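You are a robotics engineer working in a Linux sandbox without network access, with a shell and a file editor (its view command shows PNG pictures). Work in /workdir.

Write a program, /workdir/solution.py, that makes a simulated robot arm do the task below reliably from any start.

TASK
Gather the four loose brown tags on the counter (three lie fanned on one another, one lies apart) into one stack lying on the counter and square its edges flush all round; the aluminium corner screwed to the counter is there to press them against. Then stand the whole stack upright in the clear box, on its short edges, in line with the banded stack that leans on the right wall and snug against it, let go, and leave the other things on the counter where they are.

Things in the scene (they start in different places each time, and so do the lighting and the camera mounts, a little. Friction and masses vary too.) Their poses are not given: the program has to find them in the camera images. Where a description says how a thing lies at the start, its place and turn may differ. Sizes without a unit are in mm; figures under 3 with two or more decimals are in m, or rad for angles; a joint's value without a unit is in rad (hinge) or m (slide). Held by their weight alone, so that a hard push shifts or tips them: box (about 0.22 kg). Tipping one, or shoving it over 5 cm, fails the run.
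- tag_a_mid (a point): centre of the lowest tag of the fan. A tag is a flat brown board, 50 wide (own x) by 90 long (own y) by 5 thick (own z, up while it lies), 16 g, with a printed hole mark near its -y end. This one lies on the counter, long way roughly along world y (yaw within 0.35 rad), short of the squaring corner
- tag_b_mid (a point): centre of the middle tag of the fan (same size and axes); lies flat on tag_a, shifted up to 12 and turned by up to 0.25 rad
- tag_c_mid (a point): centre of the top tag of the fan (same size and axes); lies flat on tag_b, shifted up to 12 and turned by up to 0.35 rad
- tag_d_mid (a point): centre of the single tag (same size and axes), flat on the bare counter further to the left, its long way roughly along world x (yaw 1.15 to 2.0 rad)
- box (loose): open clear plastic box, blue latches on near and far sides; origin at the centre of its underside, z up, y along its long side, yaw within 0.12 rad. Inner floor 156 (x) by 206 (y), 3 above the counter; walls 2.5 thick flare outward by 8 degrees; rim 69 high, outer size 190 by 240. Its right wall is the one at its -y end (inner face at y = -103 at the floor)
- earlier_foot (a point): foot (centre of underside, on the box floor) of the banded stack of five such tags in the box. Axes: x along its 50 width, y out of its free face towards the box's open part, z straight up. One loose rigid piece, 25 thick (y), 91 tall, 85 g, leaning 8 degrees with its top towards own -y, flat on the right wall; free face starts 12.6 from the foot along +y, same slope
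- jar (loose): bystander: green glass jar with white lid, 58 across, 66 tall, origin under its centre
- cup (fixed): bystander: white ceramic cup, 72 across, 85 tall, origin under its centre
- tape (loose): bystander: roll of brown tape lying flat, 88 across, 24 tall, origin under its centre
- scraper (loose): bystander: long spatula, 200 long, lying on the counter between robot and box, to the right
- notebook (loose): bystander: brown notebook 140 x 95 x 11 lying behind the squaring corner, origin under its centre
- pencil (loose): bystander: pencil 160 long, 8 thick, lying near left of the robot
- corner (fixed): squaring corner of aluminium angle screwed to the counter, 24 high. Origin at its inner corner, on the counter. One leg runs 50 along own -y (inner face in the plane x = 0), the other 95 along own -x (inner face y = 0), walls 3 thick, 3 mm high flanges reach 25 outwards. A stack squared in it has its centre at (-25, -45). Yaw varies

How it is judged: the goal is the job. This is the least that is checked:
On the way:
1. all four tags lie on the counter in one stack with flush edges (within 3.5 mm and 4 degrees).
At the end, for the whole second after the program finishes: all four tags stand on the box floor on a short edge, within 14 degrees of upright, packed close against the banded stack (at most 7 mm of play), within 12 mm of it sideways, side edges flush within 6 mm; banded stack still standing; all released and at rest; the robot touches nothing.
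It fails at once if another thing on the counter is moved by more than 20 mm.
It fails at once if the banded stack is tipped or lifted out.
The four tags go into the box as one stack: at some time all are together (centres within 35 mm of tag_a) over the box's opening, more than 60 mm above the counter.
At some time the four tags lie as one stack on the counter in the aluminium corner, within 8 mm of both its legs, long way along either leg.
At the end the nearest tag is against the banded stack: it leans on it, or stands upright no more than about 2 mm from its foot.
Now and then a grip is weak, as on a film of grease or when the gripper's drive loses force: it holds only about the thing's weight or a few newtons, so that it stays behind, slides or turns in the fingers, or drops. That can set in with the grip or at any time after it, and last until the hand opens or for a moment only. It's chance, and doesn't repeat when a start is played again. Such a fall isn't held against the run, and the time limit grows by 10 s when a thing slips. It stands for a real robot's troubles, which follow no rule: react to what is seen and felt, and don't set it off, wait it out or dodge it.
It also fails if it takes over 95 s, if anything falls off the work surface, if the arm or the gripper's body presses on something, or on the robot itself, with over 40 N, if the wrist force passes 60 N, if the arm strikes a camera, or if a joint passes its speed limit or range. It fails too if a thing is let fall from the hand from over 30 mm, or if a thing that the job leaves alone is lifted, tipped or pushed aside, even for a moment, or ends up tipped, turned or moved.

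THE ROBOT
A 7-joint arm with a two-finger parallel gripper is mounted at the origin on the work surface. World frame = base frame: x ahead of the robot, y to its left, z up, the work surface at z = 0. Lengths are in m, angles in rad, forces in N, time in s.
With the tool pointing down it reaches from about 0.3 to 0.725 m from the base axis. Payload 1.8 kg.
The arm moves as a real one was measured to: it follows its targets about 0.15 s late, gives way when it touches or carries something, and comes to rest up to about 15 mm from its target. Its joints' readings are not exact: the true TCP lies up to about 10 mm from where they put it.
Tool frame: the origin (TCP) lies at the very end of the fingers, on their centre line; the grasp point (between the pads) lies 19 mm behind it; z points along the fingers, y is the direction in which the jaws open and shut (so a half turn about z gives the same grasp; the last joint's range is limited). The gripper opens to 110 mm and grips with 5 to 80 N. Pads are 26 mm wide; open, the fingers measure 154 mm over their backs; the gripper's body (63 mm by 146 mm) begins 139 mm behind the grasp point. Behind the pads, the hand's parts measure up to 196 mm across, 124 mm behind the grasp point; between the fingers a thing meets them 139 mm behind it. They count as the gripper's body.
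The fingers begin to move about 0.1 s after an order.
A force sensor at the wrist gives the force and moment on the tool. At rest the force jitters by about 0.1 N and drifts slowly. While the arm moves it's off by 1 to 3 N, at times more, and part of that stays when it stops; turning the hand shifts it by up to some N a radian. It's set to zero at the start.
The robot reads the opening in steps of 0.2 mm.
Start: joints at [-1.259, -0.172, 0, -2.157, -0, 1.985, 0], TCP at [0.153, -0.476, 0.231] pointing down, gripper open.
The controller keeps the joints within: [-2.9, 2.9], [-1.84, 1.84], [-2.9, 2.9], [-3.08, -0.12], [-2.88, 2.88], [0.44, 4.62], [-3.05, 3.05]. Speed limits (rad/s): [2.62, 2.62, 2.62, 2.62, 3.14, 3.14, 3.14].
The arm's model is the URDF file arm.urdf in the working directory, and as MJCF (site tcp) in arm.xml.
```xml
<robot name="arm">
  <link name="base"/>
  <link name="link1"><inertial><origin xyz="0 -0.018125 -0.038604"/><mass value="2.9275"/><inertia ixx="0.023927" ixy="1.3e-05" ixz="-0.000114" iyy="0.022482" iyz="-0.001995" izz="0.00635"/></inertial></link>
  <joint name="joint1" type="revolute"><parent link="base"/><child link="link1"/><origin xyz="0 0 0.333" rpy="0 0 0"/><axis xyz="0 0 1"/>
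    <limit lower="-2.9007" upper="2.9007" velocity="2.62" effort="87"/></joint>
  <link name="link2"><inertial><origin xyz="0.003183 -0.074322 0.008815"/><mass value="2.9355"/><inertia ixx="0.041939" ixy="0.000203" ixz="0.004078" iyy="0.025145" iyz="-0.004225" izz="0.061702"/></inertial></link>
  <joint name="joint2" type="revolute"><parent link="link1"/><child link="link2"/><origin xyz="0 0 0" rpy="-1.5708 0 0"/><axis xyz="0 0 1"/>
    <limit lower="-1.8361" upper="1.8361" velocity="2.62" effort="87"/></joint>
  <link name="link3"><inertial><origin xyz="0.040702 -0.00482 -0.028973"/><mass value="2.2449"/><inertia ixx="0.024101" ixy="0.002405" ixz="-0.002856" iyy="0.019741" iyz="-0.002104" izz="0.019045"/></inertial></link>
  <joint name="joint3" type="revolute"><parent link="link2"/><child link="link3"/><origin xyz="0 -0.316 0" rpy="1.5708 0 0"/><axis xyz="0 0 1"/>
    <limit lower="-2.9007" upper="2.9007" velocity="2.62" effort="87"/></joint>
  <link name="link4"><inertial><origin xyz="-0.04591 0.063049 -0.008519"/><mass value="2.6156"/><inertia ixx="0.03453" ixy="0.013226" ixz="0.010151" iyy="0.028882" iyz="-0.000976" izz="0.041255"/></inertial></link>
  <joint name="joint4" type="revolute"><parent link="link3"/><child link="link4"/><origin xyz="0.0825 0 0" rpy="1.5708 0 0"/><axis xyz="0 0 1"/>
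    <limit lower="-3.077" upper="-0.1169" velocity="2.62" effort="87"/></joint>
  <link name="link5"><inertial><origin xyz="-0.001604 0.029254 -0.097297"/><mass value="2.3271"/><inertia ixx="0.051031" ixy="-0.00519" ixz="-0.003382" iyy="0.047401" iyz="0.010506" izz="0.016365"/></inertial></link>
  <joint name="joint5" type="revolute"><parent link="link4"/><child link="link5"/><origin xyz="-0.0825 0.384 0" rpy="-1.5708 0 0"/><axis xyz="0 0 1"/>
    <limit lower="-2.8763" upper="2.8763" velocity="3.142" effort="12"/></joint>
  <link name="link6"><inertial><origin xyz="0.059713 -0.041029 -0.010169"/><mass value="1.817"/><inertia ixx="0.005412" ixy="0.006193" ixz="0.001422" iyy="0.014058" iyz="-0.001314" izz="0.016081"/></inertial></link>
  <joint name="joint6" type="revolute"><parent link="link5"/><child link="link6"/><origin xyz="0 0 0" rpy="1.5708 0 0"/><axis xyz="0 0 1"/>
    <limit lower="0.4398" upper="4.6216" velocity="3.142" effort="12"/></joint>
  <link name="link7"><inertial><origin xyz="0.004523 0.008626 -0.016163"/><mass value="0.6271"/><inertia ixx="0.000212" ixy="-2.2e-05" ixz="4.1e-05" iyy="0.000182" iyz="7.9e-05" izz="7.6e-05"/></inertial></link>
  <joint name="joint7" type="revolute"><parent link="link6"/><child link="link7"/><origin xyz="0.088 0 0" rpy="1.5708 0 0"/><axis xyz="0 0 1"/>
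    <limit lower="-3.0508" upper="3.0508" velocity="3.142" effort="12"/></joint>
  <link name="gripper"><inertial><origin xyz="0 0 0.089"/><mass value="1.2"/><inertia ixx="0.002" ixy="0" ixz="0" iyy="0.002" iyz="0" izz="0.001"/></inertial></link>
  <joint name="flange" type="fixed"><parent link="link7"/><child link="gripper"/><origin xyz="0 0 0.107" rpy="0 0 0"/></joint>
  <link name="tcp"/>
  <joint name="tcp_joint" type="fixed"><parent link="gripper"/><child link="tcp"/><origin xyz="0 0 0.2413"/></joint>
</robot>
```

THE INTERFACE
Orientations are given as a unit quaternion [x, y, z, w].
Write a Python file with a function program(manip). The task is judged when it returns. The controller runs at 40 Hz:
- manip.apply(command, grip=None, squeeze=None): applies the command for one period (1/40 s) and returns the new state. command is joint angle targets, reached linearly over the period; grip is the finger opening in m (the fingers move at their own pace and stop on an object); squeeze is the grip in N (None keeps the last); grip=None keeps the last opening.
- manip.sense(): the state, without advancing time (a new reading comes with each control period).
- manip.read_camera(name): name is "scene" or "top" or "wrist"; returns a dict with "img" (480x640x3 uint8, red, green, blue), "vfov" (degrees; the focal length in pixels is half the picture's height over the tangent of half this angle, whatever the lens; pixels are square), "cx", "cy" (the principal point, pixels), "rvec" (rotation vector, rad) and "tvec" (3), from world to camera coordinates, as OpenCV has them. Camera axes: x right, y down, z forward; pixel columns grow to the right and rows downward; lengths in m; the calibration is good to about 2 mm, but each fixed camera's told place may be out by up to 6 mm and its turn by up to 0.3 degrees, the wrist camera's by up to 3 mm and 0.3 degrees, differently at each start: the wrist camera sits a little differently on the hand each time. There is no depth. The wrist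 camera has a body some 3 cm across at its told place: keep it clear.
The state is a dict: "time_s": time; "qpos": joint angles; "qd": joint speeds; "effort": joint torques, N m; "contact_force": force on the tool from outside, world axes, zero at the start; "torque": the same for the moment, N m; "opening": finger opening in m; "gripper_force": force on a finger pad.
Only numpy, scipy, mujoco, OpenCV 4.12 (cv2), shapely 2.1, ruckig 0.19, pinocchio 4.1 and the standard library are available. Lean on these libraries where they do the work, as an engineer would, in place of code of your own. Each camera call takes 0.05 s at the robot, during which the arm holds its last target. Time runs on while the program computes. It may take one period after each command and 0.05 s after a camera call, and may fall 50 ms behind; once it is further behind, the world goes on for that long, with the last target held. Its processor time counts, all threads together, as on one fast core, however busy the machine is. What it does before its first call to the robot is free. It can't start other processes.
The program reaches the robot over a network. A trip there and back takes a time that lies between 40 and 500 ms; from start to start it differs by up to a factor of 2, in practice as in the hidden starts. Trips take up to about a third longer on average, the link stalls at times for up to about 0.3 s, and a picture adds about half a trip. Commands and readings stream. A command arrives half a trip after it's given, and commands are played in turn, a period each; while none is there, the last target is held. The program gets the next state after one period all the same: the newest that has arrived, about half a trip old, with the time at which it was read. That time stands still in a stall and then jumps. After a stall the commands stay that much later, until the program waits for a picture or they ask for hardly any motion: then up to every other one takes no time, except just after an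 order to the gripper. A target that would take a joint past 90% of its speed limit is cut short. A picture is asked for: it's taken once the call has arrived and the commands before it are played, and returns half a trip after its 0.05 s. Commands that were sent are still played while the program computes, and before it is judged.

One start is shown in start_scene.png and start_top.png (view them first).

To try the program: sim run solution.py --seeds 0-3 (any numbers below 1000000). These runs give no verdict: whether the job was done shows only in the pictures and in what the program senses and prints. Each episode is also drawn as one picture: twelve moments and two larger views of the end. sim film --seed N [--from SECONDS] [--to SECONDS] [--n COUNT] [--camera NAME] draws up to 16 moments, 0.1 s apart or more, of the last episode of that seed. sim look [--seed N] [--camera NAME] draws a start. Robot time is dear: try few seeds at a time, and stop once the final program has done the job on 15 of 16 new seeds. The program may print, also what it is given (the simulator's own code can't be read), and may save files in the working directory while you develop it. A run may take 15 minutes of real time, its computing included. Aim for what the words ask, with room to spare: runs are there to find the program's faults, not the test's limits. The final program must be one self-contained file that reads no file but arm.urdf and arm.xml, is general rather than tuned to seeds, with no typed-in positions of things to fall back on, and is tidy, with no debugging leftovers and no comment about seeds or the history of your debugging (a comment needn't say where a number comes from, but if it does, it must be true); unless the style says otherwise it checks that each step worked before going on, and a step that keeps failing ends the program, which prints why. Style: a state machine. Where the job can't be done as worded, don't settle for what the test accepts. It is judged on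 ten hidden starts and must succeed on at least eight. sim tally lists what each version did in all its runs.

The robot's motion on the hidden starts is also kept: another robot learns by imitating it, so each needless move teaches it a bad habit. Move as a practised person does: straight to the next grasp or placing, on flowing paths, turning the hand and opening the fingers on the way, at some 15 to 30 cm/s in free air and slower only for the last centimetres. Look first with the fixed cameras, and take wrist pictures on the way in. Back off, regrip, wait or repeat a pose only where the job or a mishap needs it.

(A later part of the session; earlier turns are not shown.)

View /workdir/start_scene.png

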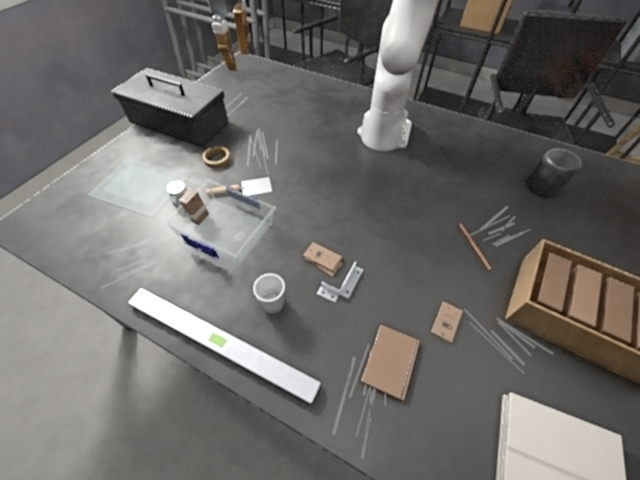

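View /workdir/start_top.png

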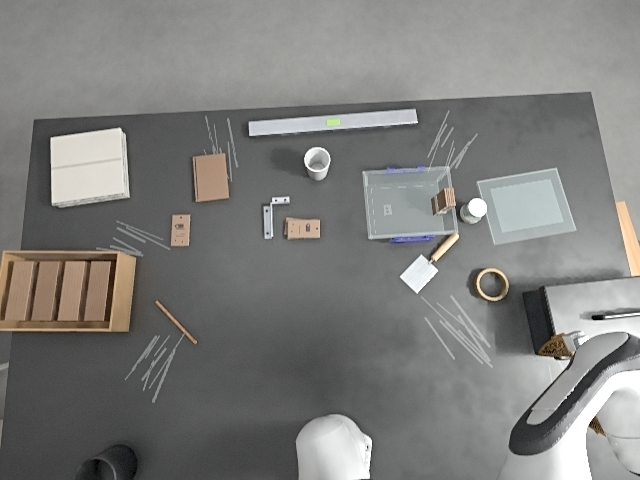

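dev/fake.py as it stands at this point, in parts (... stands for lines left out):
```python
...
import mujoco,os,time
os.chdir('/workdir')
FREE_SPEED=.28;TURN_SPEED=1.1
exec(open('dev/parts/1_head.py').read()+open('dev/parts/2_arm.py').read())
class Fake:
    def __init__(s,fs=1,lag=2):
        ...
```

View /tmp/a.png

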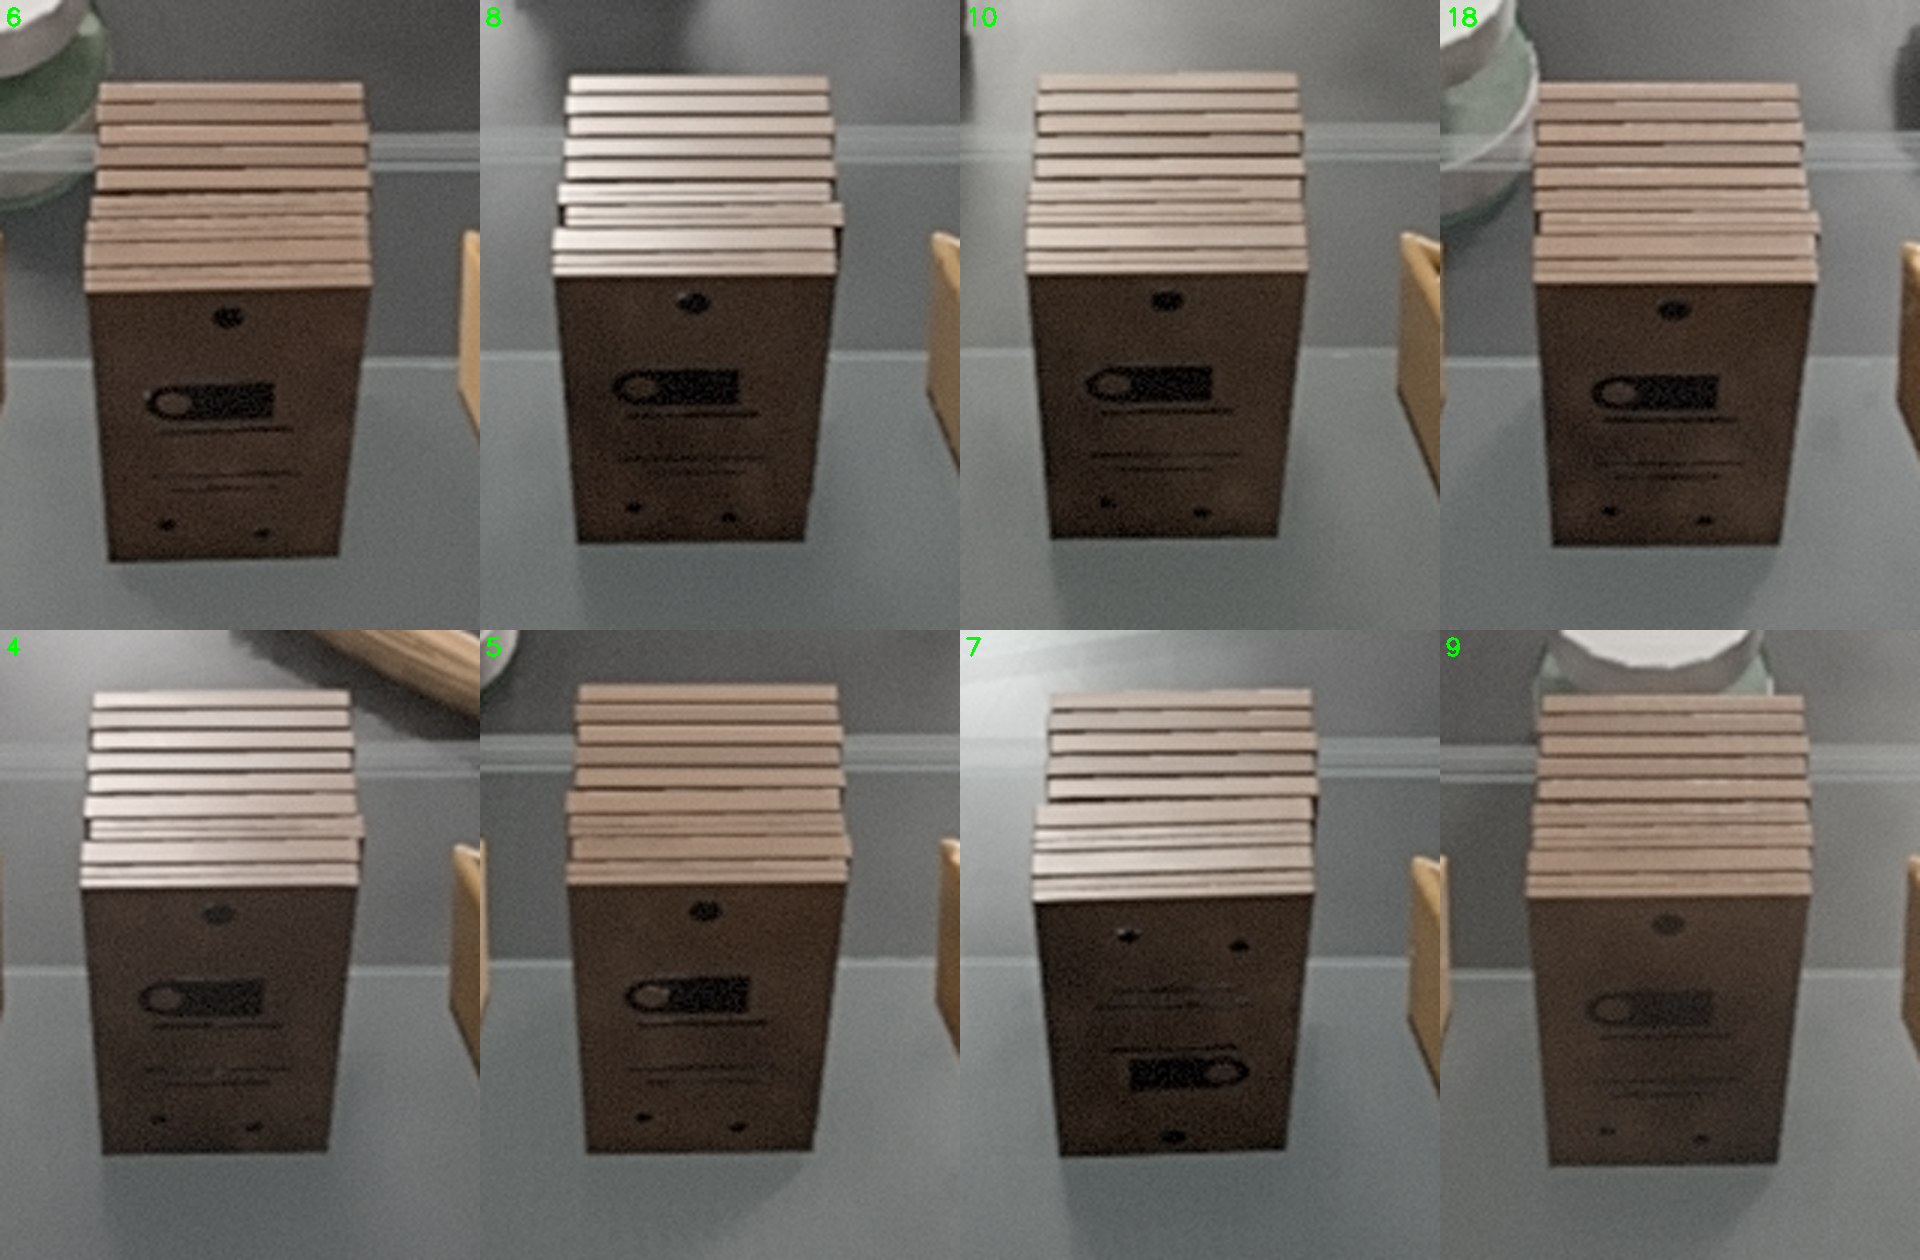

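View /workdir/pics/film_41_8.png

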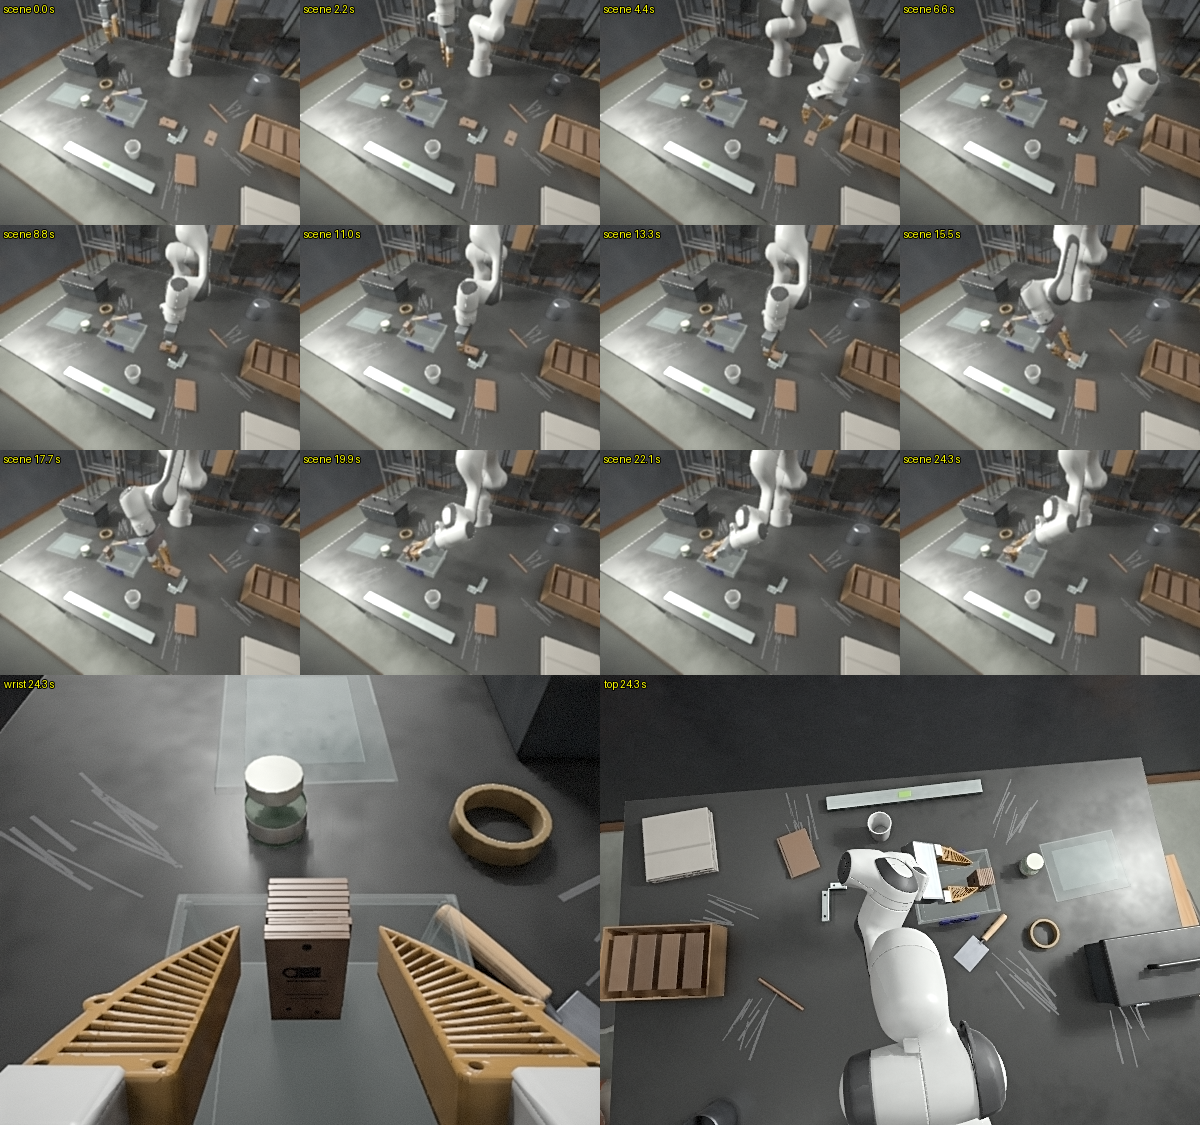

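```bash
cd /workdir/dev; cat > parts/1_head.py <<'E'
"""Gathers four tags, squares them in the aluminium corner and stands them in the box.

The single tag is laid on the fan. The pile is taken by its rear end and pressed on the corner's
long leg with a light grip, so that the tags slide between the pads until they are flush, and is
then slid against the short leg. The hand takes the stack again at a tilt, turns it upright on the
way to the box and sets it down against the banded stack.

Poses are (x, y, z, yaw, tilt), the tilt being about the pose's own x. At yaw 0 the jaws close
along world x and the wrist camera is on the -y side; a positive tilt leans the hand to that side.
The joint readings are off by an amount that changes with the hand's tilt, so each fine move is
aimed with a wrist picture taken at the same tilt, and heights are found by touch.
"""
from collections import Counter, deque, namedtuple

import cv2
import mujoco
import numpy as np
import shapely
from scipy.spatial.transform import Rotation

cv2.setNumThreads(1)

DT = 1 / 40
UP = np.array([0, 0, 1.0, 0, 0])

# The things' sizes.
TAG_W, TAG_L, TAG_T = 0.050, 0.090, 0.005
LONG_LEG, SHORT_LEG, CORNER_H, CORNER_T, FLANGE = 0.095, 0.050, 0.024, 0.003, 0.025
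BOX_W, BOX_L, BOX_H = 0.190, 0.240, 0.069
BOX_FLOOR_W, BOX_FLOOR_L, BOX_FLOOR_Z = 0.156, 0.206, 0.003
BANDED_T, LEANING_H, LEAN = 0.0252, 0.0896, np.radians(8)
CUP_R, CUP_H = 0.036, 0.085

# The fingers: the pads' width, and a finger's thickness at some distances from its tip.
PAD = 0.026
FINGER_DISTANCE = [0, 0.03, 0.055, 0.072, 0.13]
FINGER_THICKNESS = [0.002, 0.016, 0.026, 0.035, 0.035]
JAW_SPEED = 0.35

FREE_SPEED = 0.27
TURN_SPEED = np.array([1.4, 0.9])  # yaw, tilt
CRASH_FORCE = 30

BROWN = 0.135  # least (red - blue) / brightness of a tag
FIXED = 1e-5   # the doubt in a coordinate that a fit is to leave alone


class Stop(Exception):
    """The job can't go on."""


# ---------------------------------------------------------------- geometry

def turn(yaw, tilt=0.0):
    """Rotation by tilt about x and then by yaw about z."""
    cy, sy, ct, st = np.cos(yaw), np.sin(yaw), np.cos(tilt), np.sin(tilt)
    return np.array([[cy, -sy * ct, sy * st], [sy, cy * ct, -cy * st], [0, st, ct]])


def to_world(pose, points):
    return np.asarray(points, float) @ turn(*pose[3:]).T + pose[:3]


def to_local(pose, points):
    return (np.asarray(points, float) - pose[:3]) @ turn(*pose[3:])


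def at(frame, x, y, z, yaw=0.0, tilt=0.0):
    """The pose at a point of a frame, turned with it and by the given angles."""
    return np.array([*to_world(frame, [x, y, z]), frame[3] + yaw, frame[4] + tilt])


def at_height(pose, z):
    return pose + (z - pose[2]) * UP


def half_turns(angle, least):
    """The angle, give or take half turns, within half a turn above `least`."""
    return (angle - least) % np.pi + least


def block(xs, ys, zs):
    """All points with the given coordinates; with two of each, the corners of a cuboid."""
    return np.array([[x, y, z] for x in xs for y in ys for z in zs], float)


def tag_block(count=1):
    """Tags that lie on one another, about the middle of their underside."""
    return block((-TAG_W / 2, TAG_W / 2), (-TAG_L / 2, TAG_L / 2), (0, count * TAG_T))


def leaning_block(count):
    """Tags that stand on a floor and lean on one another, about the middle of their foot."""
    half = count * TAG_T / np.cos(LEAN) / 2
    corners = block((-TAG_W / 2, TAG_W / 2), (-half, half), (0, LEANING_H))
    corners[:, 1] -= corners[:, 2] * np.tan(LEAN)
    return corners


def finger_points(opening, side):
    """Points on the outside of one finger, in the frame of the hand's pose."""
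    distance = np.arange(0, FINGER_DISTANCE[-1], 0.006)
    back = opening / 2 + np.interp(distance, FINGER_DISTANCE, FINGER_THICKNESS)
    return np.vstack([block((side * opening / 2, side * x), (-PAD / 2, 0, PAD / 2), [z])
                      for x, z in zip(back, distance)])


def footprint(points):
    return shapely.MultiPoint(points[:, :2]).convex_hull
E
python - <<'E'
p='parts/2_arm.py';s=open(p).read()
a=s.index("def turn(");b=s.index("class Stroke")
s=s[:a]+s[b:]
s=s.replace("q, goal = self.q.copy(), tool_axes(*pose[3:])","q, goal = self.q.copy(), turn(*pose[3:]) @ self.TOOL_AXES")
s=s.replace("    MOVING =","    TOOL_AXES = np.array([[0, -1, 0], [-1, 0, 0], [0, 0, -1.0]])\n    MOVING =")
a=s.index("    def give(");b=s.index("    def unload")
s=s[:a]+'''    def heading(self):
        """Where the fingertips will be once the targets sent so far are played, if the load stays as it is."""
        spring, damper = self.servo(self.state["qpos"])
        mujoco.mj_forward(self.model, self.data)
        pull = self.state["effort"] - self.data.qfrc_bias + damper @ self.state["qd"]
        return self.kinematics(self.command - np.linalg.solve(spring, pull))[0]

'''+s[b:]
s=s.replace("self.state = self.manip.apply(q + np.linalg.solve(spring, torque), self.opening, self.squeeze)","self.command = q + np.linalg.solve(spring, torque)\n        self.state = self.manip.apply(self.command, self.opening, self.squeeze)")
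s=s.replace('self.q = np.array(self.state["qpos"])','self.q = self.command = np.array(self.state["qpos"])')
a=s.index("class Leg:");b=s.index("class Arm")
s=s[:a]+'''# A waypoint. Its stroke starts `overlap` seconds before the one before it has ended.
Leg = namedtuple("Leg", "pose speed overlap ramp", defaults=(FREE_SPEED, 0.0, None))


'''+s[b:]
a=s.index("    def follow(");
s=s[:a]+'''    def follow(self, legs, until=lambda: False, brake=0.0):
        """Runs through the legs on one curve, or stops within `brake` seconds if `until` comes true."""
        origin, strokes, last, start, end = self.pose, [], self.pose, 0.0, 0.0
        for leg in legs:
            delta = leg.pose - last
            reach = max(np.linalg.norm(delta[:3]), 0.15 * np.linalg.norm(delta[3:]))
            start = max(end - leg.overlap, start)
            strokes.append(Stroke(delta, start, leg.speed, leg.ramp or np.clip(np.sqrt(3 * reach), 0.15, 0.6)))
            last, end = leg.pose, max(end, strokes[-1].end)
        t, pace, stopping = 0.0, 1.0, False
        while t < end and pace > 0:
            t += pace * DT
            self.step(origin + sum(stroke.at(t) for stroke in strokes))
            if np.linalg.norm(self.force()) > CRASH_FORCE:
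                self.unload(self.measured())
                raise Stop("the hand ran into something")
            stopping = stopping or until()
            pace -= stopping * DT / max(brake, DT)
        return stopping

    def hold(self, seconds, until=lambda: False):
        for _ in range(round(seconds / DT)):
            self.step(self.pose)
            if until():
                return True
        return False
'''
s=s.replace("LAG = 5                     # periods","LAG = 5  # periods")
open(p,'w').write(s)

p='parts/3_vision.py';s=open(p).read()
def cut(s,a,b): 
    i=s.index(a);j=s.index(b,i);return s[:i]+s[j:]
s=cut(s,"def to_world","def sample")
s=cut(s,"def block(","class Edges")
s=cut(s,"def tag_block","def corner_edges")
s=s.replace("leaning_block()","leaning_block(5)")
s=s.replace('wrap_half(np.arctan2(2 * m["mu11"], m["mu20"] - m["mu02"]) / 2 + np.pi / 2)','half_turns(np.arctan2(2 * m["mu11"], m["mu20"] - m["mu02"]) / 2 + np.pi / 2, -np.pi / 2)')
s=s.replace("LONG_LEG, SHORT_LEG, 0.003, CORNER_H, 0.025","LONG_LEG, SHORT_LEG, CORNER_T, CORNER_H, FLANGE")
s=s.replace("""        shape = (x > -LONG_LEG) & (x < 0) & (y > 0) & (y < 0.025) | (y > -SHORT_LEG) & (y < 0) & (x > 0) & (x < 0.025)
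        _, score, _, (col, row) = cv2.minMaxLoc(cv2.matchTemplate(plan, shape.astype(np.float32), cv2.TM_CCOEFF_NORMED))
        if score > best[0]:
            origin = grid[row + 36, col + 36] - turn(yaw) @ anchor""","""        long_leg = (x > -LONG_LEG) & (x < 0) & (y > 0) & (y < FLANGE)
        short_leg = (y > -SHORT_LEG) & (y < 0) & (x > 0) & (x < FLANGE)
        score, place = match(plan, grid, long_leg | short_leg)
        if score > best[0]:
            origin = place - turn(yaw) @ anchor""")
s=s.replace("""    _, score, _, (col, row) = cv2.minMaxLoc(cv2.matchTemplate(plan, ring.astype(np.float32), cv2.TM_CCOEFF_NORMED))
    return grid[row + 22, col + 22] if score > 0.4 else None""","""    score, place = match(plan, grid, ring)
    return place if score > 0.4 else None""")
s=s.replace("def corner_edges(",'''def match(plan, grid, template):
    """The best match of a square template in a plan: its score and the place of its centre."""
    scores = cv2.matchTemplate(plan, template.astype(np.float32), cv2.TM_CCOEFF_NORMED)
    _, score, _, (col, row) = cv2.minMaxLoc(scores)
    return score, grid[row + len(template) // 2, col + len(template) // 2]


def corner_edges(''')
s=s.replace('''def fit_upright(view, guess, doubt):
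    """The four tags with their rear end up: their outline and both long edges of that end."""
    corners = tag_block(4)''','''def fit_upright(view, guess, doubt, radius=0.0, count=4):
    """A stack with its rear end up: its outline and both long edges of that end."""
    corners = tag_block(count)''').replace("return fit_brown(view, corners, guess, doubt, 0, [creases])","return fit_brown(view, corners, guess, doubt, radius, [creases])")
s+='''

def find_top_tag(view, blob, z):
    """The tag in a heap that shows the most of its outline."""
    plan, grid = view.plan(view.light, blob.centre, 0.13, 0.001, z)
    inside = view.plan(view.brown().astype(np.float32), blob.centre, 0.13, 0.001, z)[0]
    patch = np.zeros(plan.shape, np.uint8)
    cv2.fillPoly(patch, [((blob.outline[:, 1::-1] - grid[0, 0, 1::-1]) * 1000).astype(np.int32)], 1)
    inside = np.maximum(inside, 0.9) * patch
    plan, size = np.log(cv2.GaussianBlur(plan, (0, 0), 0.7) + 20), plan.shape
    middle, w, n = (size[0] - 1) / 2, round(TAG_W * 500), round(TAG_L * 500)
    best = (-np.inf, None)
    for yaw in np.arange(0, np.pi, 0.05):
        warp = cv2.getRotationMatrix2D((middle, middle), -np.degrees(yaw), 1)
        image, cover = (cv2.warpAffine(a, warp, size) for a in (plan, inside))
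        across, along = (np.minimum(np.abs(cv2.Sobel(image, -1, *order)) / 0.3, 1) for order in ((0, 1), (1, 0)))
        sides = cv2.blur(cv2.dilate(across, np.ones((3, 1))), (2 * n + 1, 1))
        ends = cv2.blur(cv2.dilate(along, np.ones((1, 5))), (1, 2 * w + 1))
        score = (np.roll(sides, w, 0) + np.roll(sides, -w, 0) + 0.6 * (np.roll(ends, n, 1) + np.roll(ends, -n, 1))
                 + 6 * cv2.blur(cover, (2 * n - 3, 2 * w - 3)))
        _, top, _, (col, row) = cv2.minMaxLoc(score)
        if top > best[0]:
            best = (top, at(np.array([*blob.centre, z, yaw, 0]), (row - middle) / 1000, (col - middle) / 1000, 0))
    return best[1]
'''
open(p,'w').write(s)
E
cat > parts/4_task.py <<'E'


# ---------------------------------------------------------------- the job

# Ways to take a tag, the best first: how far ahead of its middle, the hand's turn and the width held.
# Holding it a little ahead brings the corner into the wrist camera's view on letting go.
Grip = namedtuple("Grip", "ahead yaw span")
GRIPS = [Grip(0.01, 0, TAG_W), Grip(0, np.pi / 2, TAG_L), Grip(-0.025, 0, TAG_W), Grip(0.028, 0, TAG_W)]
MARGIN = 0.016            # the jaws' opening beyond what they are to take
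LEAST_YAW = -0.6          # of the hand, within the last joint's range
LOW, HIGH = 0.05, 0.125   # fingertip heights that clear the corner, and the box and the cup

# Squaring, in the corner's frame.
SKIM = 0.0006             # fingertips above the counter while they slide the pile
REAR_GRIP = 0.016         # the pads' middle from the pile's rear end
PRESS_X = -0.047          # where the pile meets the long leg
PRESS_SHORT = -0.069      # the pads slide this far, still behind the short leg's end,
PRESS_LONG = -0.025       # or this far if a tag may have stayed behind
PRESS_SPEED = 0.04
SITES = [(-0.06, -0.08), (-0.15, -0.09), (-0.15, -0.15), (-0.22, -0.09)]  # places for starting a new pile

# Taking the stack, in its own frame: the hand's tilt, and its (y, z) for looking and for gripping.
TAKE_TILT = np.radians(30)
TAKE_LOOK = (-0.031, 0.027)
TAKE_GRIP = (-0.021, PAD / 2 * np.sin(TAKE_TILT))
STAND_TILT = LEAN - np.pi / 2

TRIES = 4


class Job:
    """The state machine: each state does one step, checks it and returns the next state."""

    def __init__(self, manip):
        self.manip, self.arm = manip, Arm(manip)
        self.mishaps = Counter()
        self.mount = np.zeros(3)
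        self.shift = np.zeros(5)        # from the top camera's world to that of the joint readings
        self.obstacles = []             # footprints and heights, as the top camera saw them
        self.clutter = []               # the brown ones among them, as point sets
        self.corner = self.box = self.banded = None
        self.tag = self.grip = None     # the tag to be fetched, and how
        self.pile = self.outline = None  # where the tags are gathered, and the blob they make
        self.held = None                # the stack's pose in the hand
        self.scattered = False          # whether the tags on the pile are uncounted
        self.travel = LOW

    def retry(self, why, state, tries=TRIES):
        self.mishaps[why] += 1
        if self.mishaps[why] > tries:
            raise Stop(f"{why}, {self.mishaps[why]} times")
        print(f"{why}; going on with '{state.__name__}'")
        return state

    # ---- looking

    def look(self, camera="wrist"):
        """A picture with the fingers masked; the wrist camera's is corrected for its mount."""
        view = View(self.manip.read_camera(camera))
        self.arm.state = self.manip.sense()
        hand = self.arm.measured()
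        if camera == "wrist":
            view.eye = view.eye + turn(*hand[3:]) @ self.mount
        for side in (-1, 1):
            fingers = to_world(hand, finger_points(self.arm.state["opening"], side))
            view.hide(fingers, 3 if camera == "wrist" else 8)
        return view

    def tags_in(self, view, z=0.008):
        """The brown blobs in a picture that belong to the four tags."""
        for points in [*self.clutter, to_world(self.banded - self.shift, leaning_block(5))]:
            view.hide(points + self.shift[:3], 5)
        blobs = view.blobs(view.brown(), self.corner[2] + z, 0.0015)
        return [b for b in blobs if on_counter(b.centre) and b.width > 0.03 and b.area < 0.025]

    def tags_near(self, view, pose):
        near = [b for b in self.tags_in(view) if np.linalg.norm(b.centre - pose[:2]) < 0.08]
        return min(near, key=lambda b: np.linalg.norm(b.centre - pose[:2]), default=None)

    # ---- planning

    def clearance(self, hand, opening):
        """The fingers' least distance from the obstacles that reach up to them."""
        points = to_world(hand, np.vstack([finger_points(opening, side) for side in (-1, 1)])) - self.shift[:3]
        return min(shape.distance(shapely.MultiPoint(points[points[:, 2] < max(height, points[:, 2].min()) + 0.005, :2]))
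                   for shape, height in self.obstacles)

    def grip_pose(self, tag, grip):
        pose = at(tag, 0, grip.ahead, 0, grip.yaw)
        pose[3] = half_turns(pose[3], LEAST_YAW)
        return pose

    def free_grips(self, tag, room):
        return [g for g in GRIPS if self.clearance(self.grip_pose(tag, g), g.span + MARGIN) > room]

    def can_gather(self, blob):
        """Whether the blob is a pile that can be slid into the corner from where it lies."""
        x, y, _ = to_local(self.corner, blob.outline).T
        return (blob.width < 0.085 and 0.08 < blob.length < 0.135 and abs(blob.yaw - self.corner[3]) < 0.65
                and x.min() > -0.27 and y.min() > -0.21 and y.max() < 0.01 and x[y > -SHORT_LEG].max(initial=-1) < 0.008
                and x.max() < 0.02)

    def room_to_take(self, stack):
        return all(self.clearance(at(stack, 0, *place, tilt=TAKE_TILT), TAG_W + MARGIN) > 0.005
                   for place in (TAKE_LOOK, TAKE_GRIP))

    def held_pose(self):
        return at(self.arm.measured(), *self.held)

    def holding(self, stack):
        """The hand pose that puts the held stack at the given pose."""
        angles = stack[3:] - self.held[3:]
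        return np.array([*(stack[:3] - turn(*angles) @ self.held[:3]), *angles])

    def standing(self, gap, lift):
        """The hand pose that holds the stack upright, `gap` from the banded one and `lift` above the floor."""
        foot = at(self.banded, 0, BANDED_T / 2 + gap - lift * np.tan(LEAN), lift, tilt=STAND_TILT)
        return self.holding(at(foot, 0, -TAG_L / 2, 0))

    # ---- skills

    def lower(self, legs, goal, doubt=0.003, abort=lambda: False):
        """Goes through the legs and down to `goal`, slowly within `doubt` of its height, until it meets something.

        Returns the pose at which it did, or None if it met nothing or met it too early.
        """
        arm = self.arm
        idle = arm.force(8)[2]

        def met():
            nonlocal idle
            rise = arm.force(2)[2] - idle
            if np.linalg.norm((arm.pose - goal)[:2]) < 0.005 and arm.pose[2] < goal[2] + doubt:
                return rise > 2.8 and arm.velocity()[2] > -0.008
            if rise < 4:
                idle = arm.force(16)[2]
            return rise > 10

        down = [Leg(goal + (doubt + 0.004) * UP, 0.14, 0.45), Leg(goal - (doubt + 0.008) * UP, 0.018, 0.4, 0.25)]
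        stopped = arm.follow(legs + down, lambda: met() or abort()) or arm.hold(0.4, met)
        z = arm.measured()[2]
        print("   hit", z - goal[2])  #dbg
        if stopped and not abort() and z < goal[2] + doubt + 0.003:
            return at_height(goal, z)
        arm.unload(at_height(arm.pose, z))
        return None

    def clamp(self, spot, force, opening):
        """Stops pressing down and closes the jaws."""
        arm = self.arm
        travel = arm.state["opening"] - opening
        arm.opening, arm.squeeze = opening, force
        arm.unload(spot)
        arm.hold(0.05 + travel / JAW_SPEED)

    def let_go(self, spot, opening):
        self.arm.opening = opening
        self.arm.unload(spot)
        self.arm.hold(0.05)

    def rise(self, height):
        """The leg that takes the hand straight up to at least the given height."""
        return Leg(at_height(self.arm.pose, max(self.arm.pose[2], height)), 0.18)

    # ---- states: gathering

    def survey(self):
        """Finds everything with the top camera, and the wrist camera's mount from the fingers it sees."""
        top, wrist = View(self.manip.read_camera("top")), View(self.manip.read_camera("wrist"))
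        mount = mount_error(wrist, self.arm.measured(), self.arm.state["opening"])
        self.box = find_box(top)
        self.banded = None if self.box is None else find_banded(top, self.box)
        if mount is None or self.banded is None:
            return self.retry("the fingers, the box or the banded stack can't be made out", self.survey)
        blobs = top.blobs(top.brown(), TAG_T, 0.0008)
        tags = [b for b in blobs if 0.0035 < b.area < 0.008 and 0.04 < b.width < 0.085 and b.length < 0.13
                and on_counter(b.centre) and b.centre[1] > self.box[1]]
        tags.sort(key=lambda b: b.centre[1])
        self.corner = find_corner(top, tags[0].centre) if len(tags) == 2 else None
        if self.corner is None:
            return self.retry("the fan, the single tag or the corner can't be made out", self.survey)
        self.mount = mount
        self.pile = Blob(top.on_plane(top.project(tags[0].outline), 0.012)).pose()
        self.tag = fit_brown(top, tag_block(), tags[1].pose(), [0.004, 0.004, FIXED, 0.1, FIXED])[0]
        self.tag[3] = half_turns(self.tag[3], LEAST_YAW)
        self.map_obstacles(top, [b for b in blobs if b not in tags])
        return self.approach

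    def map_obstacles(self, top, brown):
        rim = footprint(to_world(self.box, block((-BOX_W / 2, BOX_W / 2), (-BOX_L / 2, BOX_L / 2), [0])))
        self.obstacles = [(rim.difference(rim.buffer(-0.007)), BOX_H),
                          (footprint(to_world(self.banded, leaning_block(5))), BOX_FLOOR_Z + LEANING_H)]
        for xs, ys in (((-LONG_LEG, 0), (0, FLANGE)), ((0, FLANGE), (-SHORT_LEG + 0.004, 0))):
            self.obstacles.append((footprint(to_world(self.corner, block(xs, ys, [0]))), CORNER_H))
        cup = find_cup(top, to_world(self.corner, [0.08, -0.12, 0]))
        if cup is not None:
            self.obstacles.append((shapely.Point(cup[:2]).buffer(CUP_R), CUP_H))
        for blob in brown:
            shape = footprint(blob.outline)
            if shape.distance(shapely.Point(self.banded[:2])) > 0.02 and blob.centre[0] > 0.25:
                height = 0.13 if blob.area > 0.025 else 0.02
                self.obstacles.append((shape, height))
                self.clutter.append(np.vstack([blob.outline, blob.outline + [0, 0, height]]))

    def approach(self):
        """Goes over the single tag and takes a closer look."""
        arm = self.arm
        self.grip = next(iter(self.free_grips(self.tag, 0.012) or self.free_grips(self.tag, 0.002)), GRIPS[0])
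        hover = self.grip_pose(self.tag, self.grip) + LOW * UP
        arm.opening = self.grip.span + MARGIN
        arm.follow([Leg(hover + 0.085 * UP), Leg(hover, 0.12, 1.15)])
        tag, support = fit_brown(self.look(), tag_block(), self.tag, [0.004, 0.004, 0.005, 0.1, FIXED], 0.022)
        print("   tag", tag - self.tag, support, self.grip)  #dbg
        if support < 0.6:
            return self.retry("the single tag is not where it was seen", self.seek)
        self.shift, self.tag = tag - self.tag, tag
        self.pile, self.corner, self.box, self.banded = (
            pose + self.shift for pose in (self.pile, self.corner, self.box, self.banded))
        return self.pick

    def pick(self):
        spot = self.grip_pose(self.tag, self.grip)
        if self.travel == LOW:
            spot = self.lower([], spot)
        else:
            spot = self.lower([Leg(at_height(spot, self.arm.pose[2]))], spot + 0.007 * UP, 0.011)
        if spot is None:
            return self.retry("the fingers did not get down beside the tag", self.seek)
        if self.travel == LOW:
            self.pile[2] = self.corner[2] = spot[2]
        self.clamp(spot + 0.0003 * UP, 15 if self.travel == LOW else 25, self.grip.span - 0.02)
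        return self.put

    def put(self):
        """Lays the tag on the pile."""
        arm, grip = self.arm, self.grip

        def lost():
            return arm.state["opening"] < grip.span - 0.009

        goal = at(self.pile, 0, grip.ahead, 3 * TAG_T, grip.yaw)
        legs = [self.rise(self.travel + 0.007), Leg(at_height(goal, self.travel + 0.007), overlap=0.55)]
        spot = self.lower(legs, goal, 0.003 if self.travel == LOW else 0.012, lost)
        if lost():
            return self.retry("the tag slipped out of the fingers", self.seek)
        if spot is None:
            return self.retry("the tag did not come to rest on the pile", self.set_down)
        self.let_go(spot + 0.001 * UP, min(grip.span + 0.03, 0.104))
        if self.scattered:
            return self.seek
        return self.inspect if grip is GRIPS[0] else self.overlook

    def overlook(self):
        """Goes to where the wrist camera sees the pile and the corner."""
        hover = at(self.pile, 0, 0, 0.042)
        hover[3] = self.corner[3]
        legs = [self.rise(hover[2])]
        if self.arm.pose[2] > LOW:
            legs.append(Leg(at_height(hover, legs[0].pose[2]), overlap=0.25))
        self.arm.opening = 0.1
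        self.arm.follow(legs + [Leg(hover, 0.2, 0.3)])
        return self.inspect

    # ---- states: squaring

    def inspect(self):
        """Measures the corner and the pile, and tells whether that is a flush stack in the corner."""
        view = self.look()
        cues = [(corner_edges(), view.light)]
        guess = self.corner if self.outline else search(view, cues, self.corner, 0.01)
        corner, support = fit_edges(view, cues, guess, [0.003, 0.003, 0.0005, 0.03, FIXED], (5, 3, 2))
        print("   corner", corner - self.corner, support)  #dbg
        if support > 0.5:
            self.shift, self.corner = self.shift + corner - self.corner, corner
        elif not self.outline:
            return self.retry("the corner is not in view", self.overlook)
        pressed, self.outline = bool(self.outline), self.tags_near(view, self.pile)
        if not self.outline or not self.can_gather(self.outline):
            self.scattered = True
            return self.retry("the tags do not lie in one pile", self.seek)
        self.pile = at_height(self.outline.pose(), self.corner[2])
        squared = at(self.corner, -TAG_W / 2, -TAG_L / 2, 0)
        print("   pile", to_local(self.corner, self.pile[:3]), self.pile[3] - self.corner[3], self.outline.width, self.outline.length)  #dbg
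        if np.linalg.norm((self.pile - squared)[:2]) < 0.012:
            stack, support = fit_brown(view, tag_block(4), squared, [0.003, 0.003, 0.001, 0.03, FIXED], 0.006)
            gap = -to_local(squared, stack[:3])[:2].min()
            print("   stack", -to_local(squared, stack[:3]), stack[3] - squared[3], support, overhang(view, tag_block(4), stack))  #dbg
            if support > 0.6 and gap < 0.004 and overhang(view, tag_block(4), stack) < 0.002:
                self.pile = at_height(stack, self.corner[2])
                return self.take if self.room_to_take(self.pile) else self.sidestep
        return self.retry("the stack is not square in the corner yet", self.gather, 6) if pressed else self.gather

    def gather(self):
        """Closes the jaws round the rear end of the pile."""
        arm = self.arm
        x, y, _ = to_local(self.pile, self.outline.outline).T
        left, right = x[y < 0].min(), x[y < 0].max()
        goal = at(self.pile, (left + right) / 2, y.min() + REAR_GRIP, 0)
        arm.opening = min(right - left + 0.014, 0.11)
        height = arm.pose[2]
        if height < goal[2] + 0.012 and (abs(to_local(arm.pose, goal[:3])[0]) > 0.005 or right - left > 0.064):
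            height = goal[2] + 0.028
        spot = self.lower([self.rise(height), Leg(at_height(goal, height), 0.12, 0.2)], goal, 0.002)
        if spot is None:
            return self.retry("the fingers did not get down beside the pile", self.overlook)
        self.corner[2] = self.pile[2] = spot[2]
        self.clamp(spot + SKIM * UP, 5, TAG_W - 0.0015)
        return self.press

    def press(self):
        """Slides the pile to the long leg, lets the pads stroke along it there, and slides it into the corner."""
        arm, corner = self.arm, self.corner
        forward = np.r_[turn(corner[3])[:, 1], 0, 0]

        def along(point):
            return to_local(corner, point[:3])[1]

        start, idle = to_local(corner, arm.pose[:3]), arm.force(2)
        touch = max(REAR_GRIP - self.outline.length, start[1])
        near = max(touch - 0.008, start[1])
        lanes = np.arange(max(PRESS_X, start[0]), -0.07, -0.003)
        x = next((x for x in lanes if self.clearance(at(corner, x, near, 0), TAG_W) > 0.004), lanes[0])
        arm.squeeze = 35
        arm.follow([Leg(at(corner, x, near, SKIM), 0.08), Leg(at(corner, x, touch + 0.03, SKIM), PRESS_SPEED, 0.3, 0.3)],
                   lambda: along(arm.pose) > touch + 0.002 and abs(to_local(corner, arm.pose[:3])[0] - x) < 1e-3)
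        some_loose = arm.state["opening"] > TAG_W - 0.0003 and touch - start[1] > 0.015
        end = PRESS_LONG if some_loose and x <= PRESS_X else PRESS_SHORT
        print("   carried", arm.state["opening"], arm.state["gripper_force"], arm.force(), x, end)  #dbg

        arm.squeeze = 5
        for _ in range(round(4 / DT)):
            left = end - along(arm.heading())
            if (idle - arm.force()) @ forward[:3] > 18 or left < 0.001 and along(arm.measured()) > end - 0.005:
                break
            arm.step(arm.pose + forward * np.clip(6 * left + 0.004, 0, PRESS_SPEED) * DT)
        print("   pressed", to_local(corner, arm.measured()[:3]), arm.state["opening"], arm.force())  #dbg
        end = min(end, along(arm.measured()) + 0.005)
        if end <= PRESS_SHORT:
            arm.unload(at(corner, x, end + 0.004, SKIM))
            x = -TAG_W / 2
            arm.follow([Leg(at(corner, x + 0.004, end + 0.004, SKIM), 0.05, ramp=0.2)])
            arm.hold(0.05)
        self.let_go(at(corner, x, end, SKIM), TAG_W + MARGIN)
        self.pile = at(corner, x, -TAG_L / 2, 0)
        return self.inspect

    def sidestep(self):
        """Draws the stack along the long leg, to where the tilted hand has room beside the cup."""
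        arm = self.arm
        places = (at(self.pile, -x, -0.001, 0) for x in np.arange(0.008, 0.08, 0.003))
        place = next(filter(self.room_to_take, places), None)
        if place is None:
            raise Stop("there is no room to take the stack")
        print("   sidestep", to_local(self.pile, place[:3]))  #dbg
        if arm.pose[2] > self.pile[2] + 0.005:
            goal = at(self.pile, 0, PRESS_SHORT + TAG_L / 2, 0)
            arm.opening = TAG_W + MARGIN
            if self.lower([Leg(at_height(goal, arm.pose[2]))], goal) is None:
                return self.retry("the fingers did not get down beside the pile", self.overlook)
        self.clamp(at_height(arm.pose, self.pile[2] + SKIM), 10, TAG_W - 0.002)
        arm.follow([Leg(arm.pose + place - self.pile, 0.08)])
        self.let_go(arm.pose, TAG_W + MARGIN)
        self.pile = place
        return self.take

    # ---- states: into the box

    def take(self):
        """Takes the stack by its rear end with the hand tilted."""
        arm = self.arm
        arm.opening = TAG_W + MARGIN
        arm.follow([Leg(at(self.pile, 0, *TAKE_LOOK, tilt=TAKE_TILT), 0.15)])
        view, doubt = self.look(), [0.004, 0.004, 0.005, 0.03, FIXED]
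        stack, support = fit_brown(view, tag_block(4), self.pile - 0.003 * UP, doubt, 0.014)
        three = fit_brown(view, tag_block(3), stack, doubt, 0.005)[1]
        print("   take", to_local(self.pile, stack[:3]), stack[3] - self.pile[3], support, three)  #dbg
        if support < 0.55 or three > support + 0.05:
            self.scattered = True
            return self.retry("the stack is not all four tags", self.seek)
        spot = self.lower([], at(stack, 0, *TAKE_GRIP, tilt=TAKE_TILT), 0.004)
        if spot is None:
            return self.retry("the fingers did not get down beside the stack", self.overlook)
        self.clamp(spot + 0.001 * UP, 30, TAG_W - 0.012)
        self.held = np.array([0, *to_local(arm.pose, stack[:3])[1:], 0, -TAKE_TILT])
        return self.carry

    def stack_lost(self):
        return self.arm.state["opening"] < TAG_W - 0.008

    def carry(self):
        """Lifts the stack out of the corner and turns it upright on the way into the box."""
        lift = self.arm.pose + np.r_[turn(self.corner[3]) @ [-0.008, -0.008, 0.14], 0, 0]
        legs = [Leg(lift, 0.2), Leg(self.standing(0.09, 0.095), overlap=0.75), Leg(self.standing(0.075, 0.035), 0.15, 0.55)]
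        if self.arm.follow(legs, self.stack_lost, 0.3):
            return self.dropped()
        return self.aim

    def dropped(self):
        self.scattered = True
        return self.retry("the stack slipped out of the fingers", self.seek)

    def aim(self):
        """Measures how the stack sits in the fingers and where the banded stack stands."""
        arm = self.arm
        view = self.look()
        if self.stack_lost():
            return self.dropped()
        hand, guess = arm.measured(), self.held_pose()
        stack, support = fit_upright(view, guess, [0.0005, 0.0015, 0.0015, 0.01, 0.02])
        print("   held", to_local(guess, stack[:3]), stack[3:] - guess[3:], support, fit_upright(view, at(guess, 0, 0, TAG_T), [0.0005, 0.0015, 0.0015, 0.01, 0.02], count=3)[1], arm.state["opening"], arm.state["gripper_force"])  #dbg
        if support < 0.75:
            stack, support = max([(stack, support), fit_swung(view, guess, to_world(hand, [0, 0, 0.008]))], key=lambda fit: fit[1])
            print("   swung", to_local(guess, stack[:3]), stack[3:] - guess[3:], support)  #dbg
        if support < 0.5:
            return self.retry("the stack has come apart in the fingers", self.set_down)
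        self.held = np.array([*to_local(hand, stack[:3]), 0, stack[4] - hand[4]])
        if abs(stack[4] - STAND_TILT) > 0.2:
            arm.follow([Leg(self.standing(0.075, 0.035), 0.15)])
            return self.retry("the stack has turned in the fingers", self.aim)
        view.hide(to_world(stack, tag_block(4)), 2)
        banded, support = fit_leaning(view, 5, self.banded, [0.004, 0.004, 0.004, 0.03, FIXED], 0.02)
        print("   banded", banded - self.banded, support)  #dbg
        if support < 0.5:
            arm.follow([Leg(self.standing(0.085, 0.015), 0.15)])
            return self.retry("the banded stack can't be made out", self.aim, 2)
        self.banded, self.sight = banded, to_world(banded, [0, 0, LEANING_H]) - view.eye
        return self.stand

    def fingertip_gap(self):
        """The least gap to the banded stack that the fingertips leave, if they stick out behind the stack."""
        tips = to_local(self.held, block([0], (-PAD / 2, PAD / 2), [0]))
        return max(-tips[:, 2].min() - 0.002, 0.0003)

    def stand(self):
        """Sets the stack on the floor just short of the banded one, whose distance the floor's height then settles."""
        gap = self.fingertip_gap() + 0.004
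        goal = self.standing(gap, 0)
        spot = self.lower([Leg(self.standing(gap, 0.014), 0.15)], goal, 0.004, self.stack_lost)
        if self.stack_lost():
            return self.release
        if spot is None:
            return self.retry("the stack did not come to rest on the box's floor", self.set_down)
        self.banded[:3] += self.sight * (spot[2] - goal[2]) / self.sight[2]
        self.arm.unload(spot, 0.1)
        return self.snug

    def snug(self):
        self.arm.follow([Leg(self.standing(self.fingertip_gap(), 0.0008), 0.03, ramp=0.15)])
        return self.release

    def release(self):
        arm = self.arm
        arm.opening, arm.squeeze = TAG_W + 0.02, 5
        if not arm.hold(1.5, lambda: arm.state["opening"] > TAG_W + 0.006):
            arm.squeeze = 30
            arm.hold(0.5)
        tilt = STAND_TILT + TAKE_TILT
        arm.follow([Leg(at(self.banded, 0, 0.045, 0.12, tilt=tilt), 0.15)])
        return self.verify

    def verify(self):
        """Checks that four tags lean on the banded stack, in line with it."""
        view, fits = self.look(), []
        for gap in np.arange(0, 0.03, 0.005):
            guess = at(self.banded, 0, (BANDED_T + 4 * TAG_T) / 2 + gap, 0, tilt=gap / TAG_L)
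            fits.append(fit_leaning(view, 4, guess, [0.003, 0.003, 0.001, 0.03, 0.03], 0.004 + gap / 3))
            if fits[-1][1] > 0.85:
                break
        stack, support = max(fits, key=lambda fit: fit[1])
        if support < 0.6:
            self.scattered = True
            return self.retry("the tags do not stand in the box", self.seek)
        view.hide(to_world(stack, leaning_block(4)), 2)
        guess = at_height(self.banded, stack[2])
        banded = fit_leaning(view, 5, guess, [0.002, 0.002, FIXED, 0.01, FIXED], 0.003)[0]
        foot, top = to_local(banded, to_world(stack, leaning_block(4)[:2])) - leaning_block(5)[2:4]
        print("   end", foot, top, support, banded - self.banded)  #dbg
        if top[1] < -0.0035:
            raise Stop("a tag is missing from the stack in the box")
        if max(foot[1], top[1]) < 0.0045 and abs(foot[0]) < 0.006:
            return None
        self.banded = banded
        self.pile = at(at(stack, 0, -2 * TAG_T, 0, tilt=STAND_TILT), 0, -TAG_L / 2, 0)
        return self.retry("the stack is not snug against the banded one", self.regrip)

    # ---- states: after a mishap

    def regrip(self):
        """Takes the standing stack again and lifts it just off the floor."""
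        arm = self.arm
        spot = at(self.pile, 0, TAKE_GRIP[0], TAKE_GRIP[1] + 0.0005, tilt=TAKE_TILT)
        arm.follow([Leg(at(spot, 0, 0, 0.03), 0.12), Leg(spot, 0.06, 0.3)])
        self.clamp(spot, 30, TAG_W - 0.012)
        self.held = np.array([*to_local(spot, self.pile[:3]), 0, -TAKE_TILT])
        arm.follow([Leg(spot + 0.003 * UP, 0.03)])
        return self.snug

    def set_down(self):
        """Lays whatever is in the fingers on a free place near the corner."""
        arm = self.arm
        self.scattered = True
        arm.follow([self.rise(0.17)])
        site = self.free_site([b for camera in ("top", "scene") for b in self.tags_in(self.look(camera))])
        tilt = TAKE_TILT if abs(arm.pose[4]) > 0.1 else 0
        goal = at(site, 0, TAKE_GRIP[0] if tilt else 0, 0.035, tilt=tilt)
        spot = self.lower([Leg(at_height(goal, arm.pose[2]))], goal, 0.04, self.stack_lost)
        if spot is None and not self.stack_lost():
            raise Stop("what is in the fingers can't be set down")
        self.let_go(arm.pose if spot is None else spot, min(arm.state["opening"] + 0.025, 0.11))
        return self.seek

    def free_site(self, blobs):
        for x, y in SITES:
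            site = at(self.corner, x, y, 0)
            place = footprint(to_world(site, tag_block()))
            if (all(place.distance(footprint(b.outline)) > 0.025 for b in blobs)
                    and self.clearance(at(site, 0, -TAG_L / 2, 0), 0.08) > 0.005):
                return site
        raise Stop("there is no free place for a new pile")

    def seek(self):
        """Lifts the hand out of the way and looks for the tags with all cameras."""
        arm = self.arm
        self.mishaps["looks"] += 1
        if self.mishaps["looks"] > 3 * TRIES:
            raise Stop("the tags can't be brought together")
        up = self.rise(0.16)
        arm.follow([up, Leg(up.pose * [1, 1, 1, 1, 0], overlap=0.4)])
        arm.opening, arm.squeeze, self.travel = 0.11, 30, HIGH
        arm.hold(0.15)
        blobs = []
        for camera in ("wrist", "top", "scene"):
            for blob in self.tags_in(self.look(camera)):
                print("   seen", camera, to_local(self.corner, [*blob.centre, 0])[:2], round(blob.yaw, 2), round(blob.width, 3), round(blob.length, 3), self.can_gather(blob))  #dbg
                same = [b for b in blobs if footprint(b.outline).contains(shapely.Point(blob.centre))
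                        or np.linalg.norm(b.centre - blob.centre) < 0.035]
                if all(blob.area > 1.35 * b.area for b in same):
                    blobs = [b for b in blobs if b not in same] + [blob]
        pile = min(filter(self.can_gather, blobs), key=lambda b: np.linalg.norm(b.centre - self.pile[:2]), default=None)
        strays = [b for b in blobs if b is not pile]
        if pile is None and not strays:
            raise Stop("the tags are nowhere to be seen")
        if pile is None:
            self.pile, self.scattered = self.free_site(strays), True
        elif np.linalg.norm(pile.centre - self.pile[:2]) > 0.015:
            self.pile = at_height(pile.pose(), self.corner[2])
        if not strays:
            return self.overlook
        self.tag = min(strays, key=lambda b: np.linalg.norm(b.centre - arm.pose[:2])).pose()
        return self.scan

    def scan(self):
        """Goes over stray tags, and chooses the one on top and a way to take it."""
        arm = self.arm
        arm.follow([Leg(np.array([*self.tag[:2], HIGH, arm.pose[3], 0]))])
        view = self.look()
        heap = self.tags_near(view, self.tag)
        if heap is None:
            return self.retry("a stray tag is not where it was seen", self.seek)
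        self.tag = at_height(find_top_tag(view, heap, self.corner[2] + 0.01), self.corner[2])
        self.tag[3] = half_turns(self.tag[3], LEAST_YAW)
        shape = shapely.Polygon(heap.outline[:, :2]).buffer(0)

        def covered(grip):
            tips = [footprint(to_world(self.grip_pose(self.tag, grip), block((x - 0.003, x + 0.003), (-PAD / 2, PAD / 2), [0])))
                    for x in (-(grip.span + MARGIN) / 2, (grip.span + MARGIN) / 2)]
            return sum(shape.intersects(tip) for tip in tips)

        grips = sorted(self.free_grips(self.tag, 0.001), key=covered)
        print("   top tag", self.tag, [(g, covered(g)) for g in grips])  #dbg
        if not grips:
            return self.retry("a stray tag lies too close to something to be taken", self.drag)
        failures = self.mishaps["the tag slipped out of the fingers"] + self.mishaps["the fingers did not get down beside the tag"]
        self.grip = grips[max(failures - 1, 0) % len(grips)]
        arm.opening = self.grip.span + MARGIN
        return self.pick

    def drag(self):
        """Draws a tag into the open with the closed fingers pressed on it."""
        arm = self.arm
        spots = [self.grip_pose(self.tag, Grip(y, yaw, 0)) for y in (0, -0.02, 0.02) for yaw in (0, np.pi / 2)]
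        goal = max(spots, key=lambda spot: min(self.clearance(spot, 0.01), 0.008))
        moves = [0.035 * np.array([np.cos(a), np.sin(a), 0, 0, 0]) for a in np.arange(0, 2 * np.pi, np.pi / 6)]
        move = max(moves, key=lambda m: self.clearance(at_height(goal + m, goal[2]), 0.01) + self.clearance(goal + m / 2, 0.01))
        arm.opening = 0.01
        spot = self.lower([Leg(at_height(goal, arm.pose[2]))], goal + 0.018 * UP, 0.016)
        if spot is not None:
            arm.unload(spot - 0.002 * UP)
            arm.follow([Leg(arm.pose + move, 0.05)])
        return self.seek


def program(manip):
    state = Job(manip).survey
    try:
        while state:
            print(state.__name__)  #dbg
            state = state()
    except Stop as why:
        print("Stopped:", why)
E
cat >> parts/3_vision.py <<'E'


def fit_swung(view, guess, pivot):
    """Fits the held stack where it may have swung about the pads and slid between them."""
    fits, arm = [], to_local(guess, pivot)
    for swing in np.arange(-1.5, 0.5, 0.15):
        pose = at(at(guess, *arm, tilt=swing), *-arm)
        fits.append(fit_upright(view, pose, [0.0005, 0.004, 0.004, 0.01, 0.08], 0.008))
    return max(fits, key=lambda fit: fit[1])
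E
sed -i 's#cat dev/parts/\*.py > solution.py; cat solution.py dev/wrap.txt#cat dev/parts/*.py | grep -v "\#dbg" > solution.py; cat dev/parts/*.py dev/wrap.txt#' run.sh; cat run.sh | head -3
./run.sh 11-14
```

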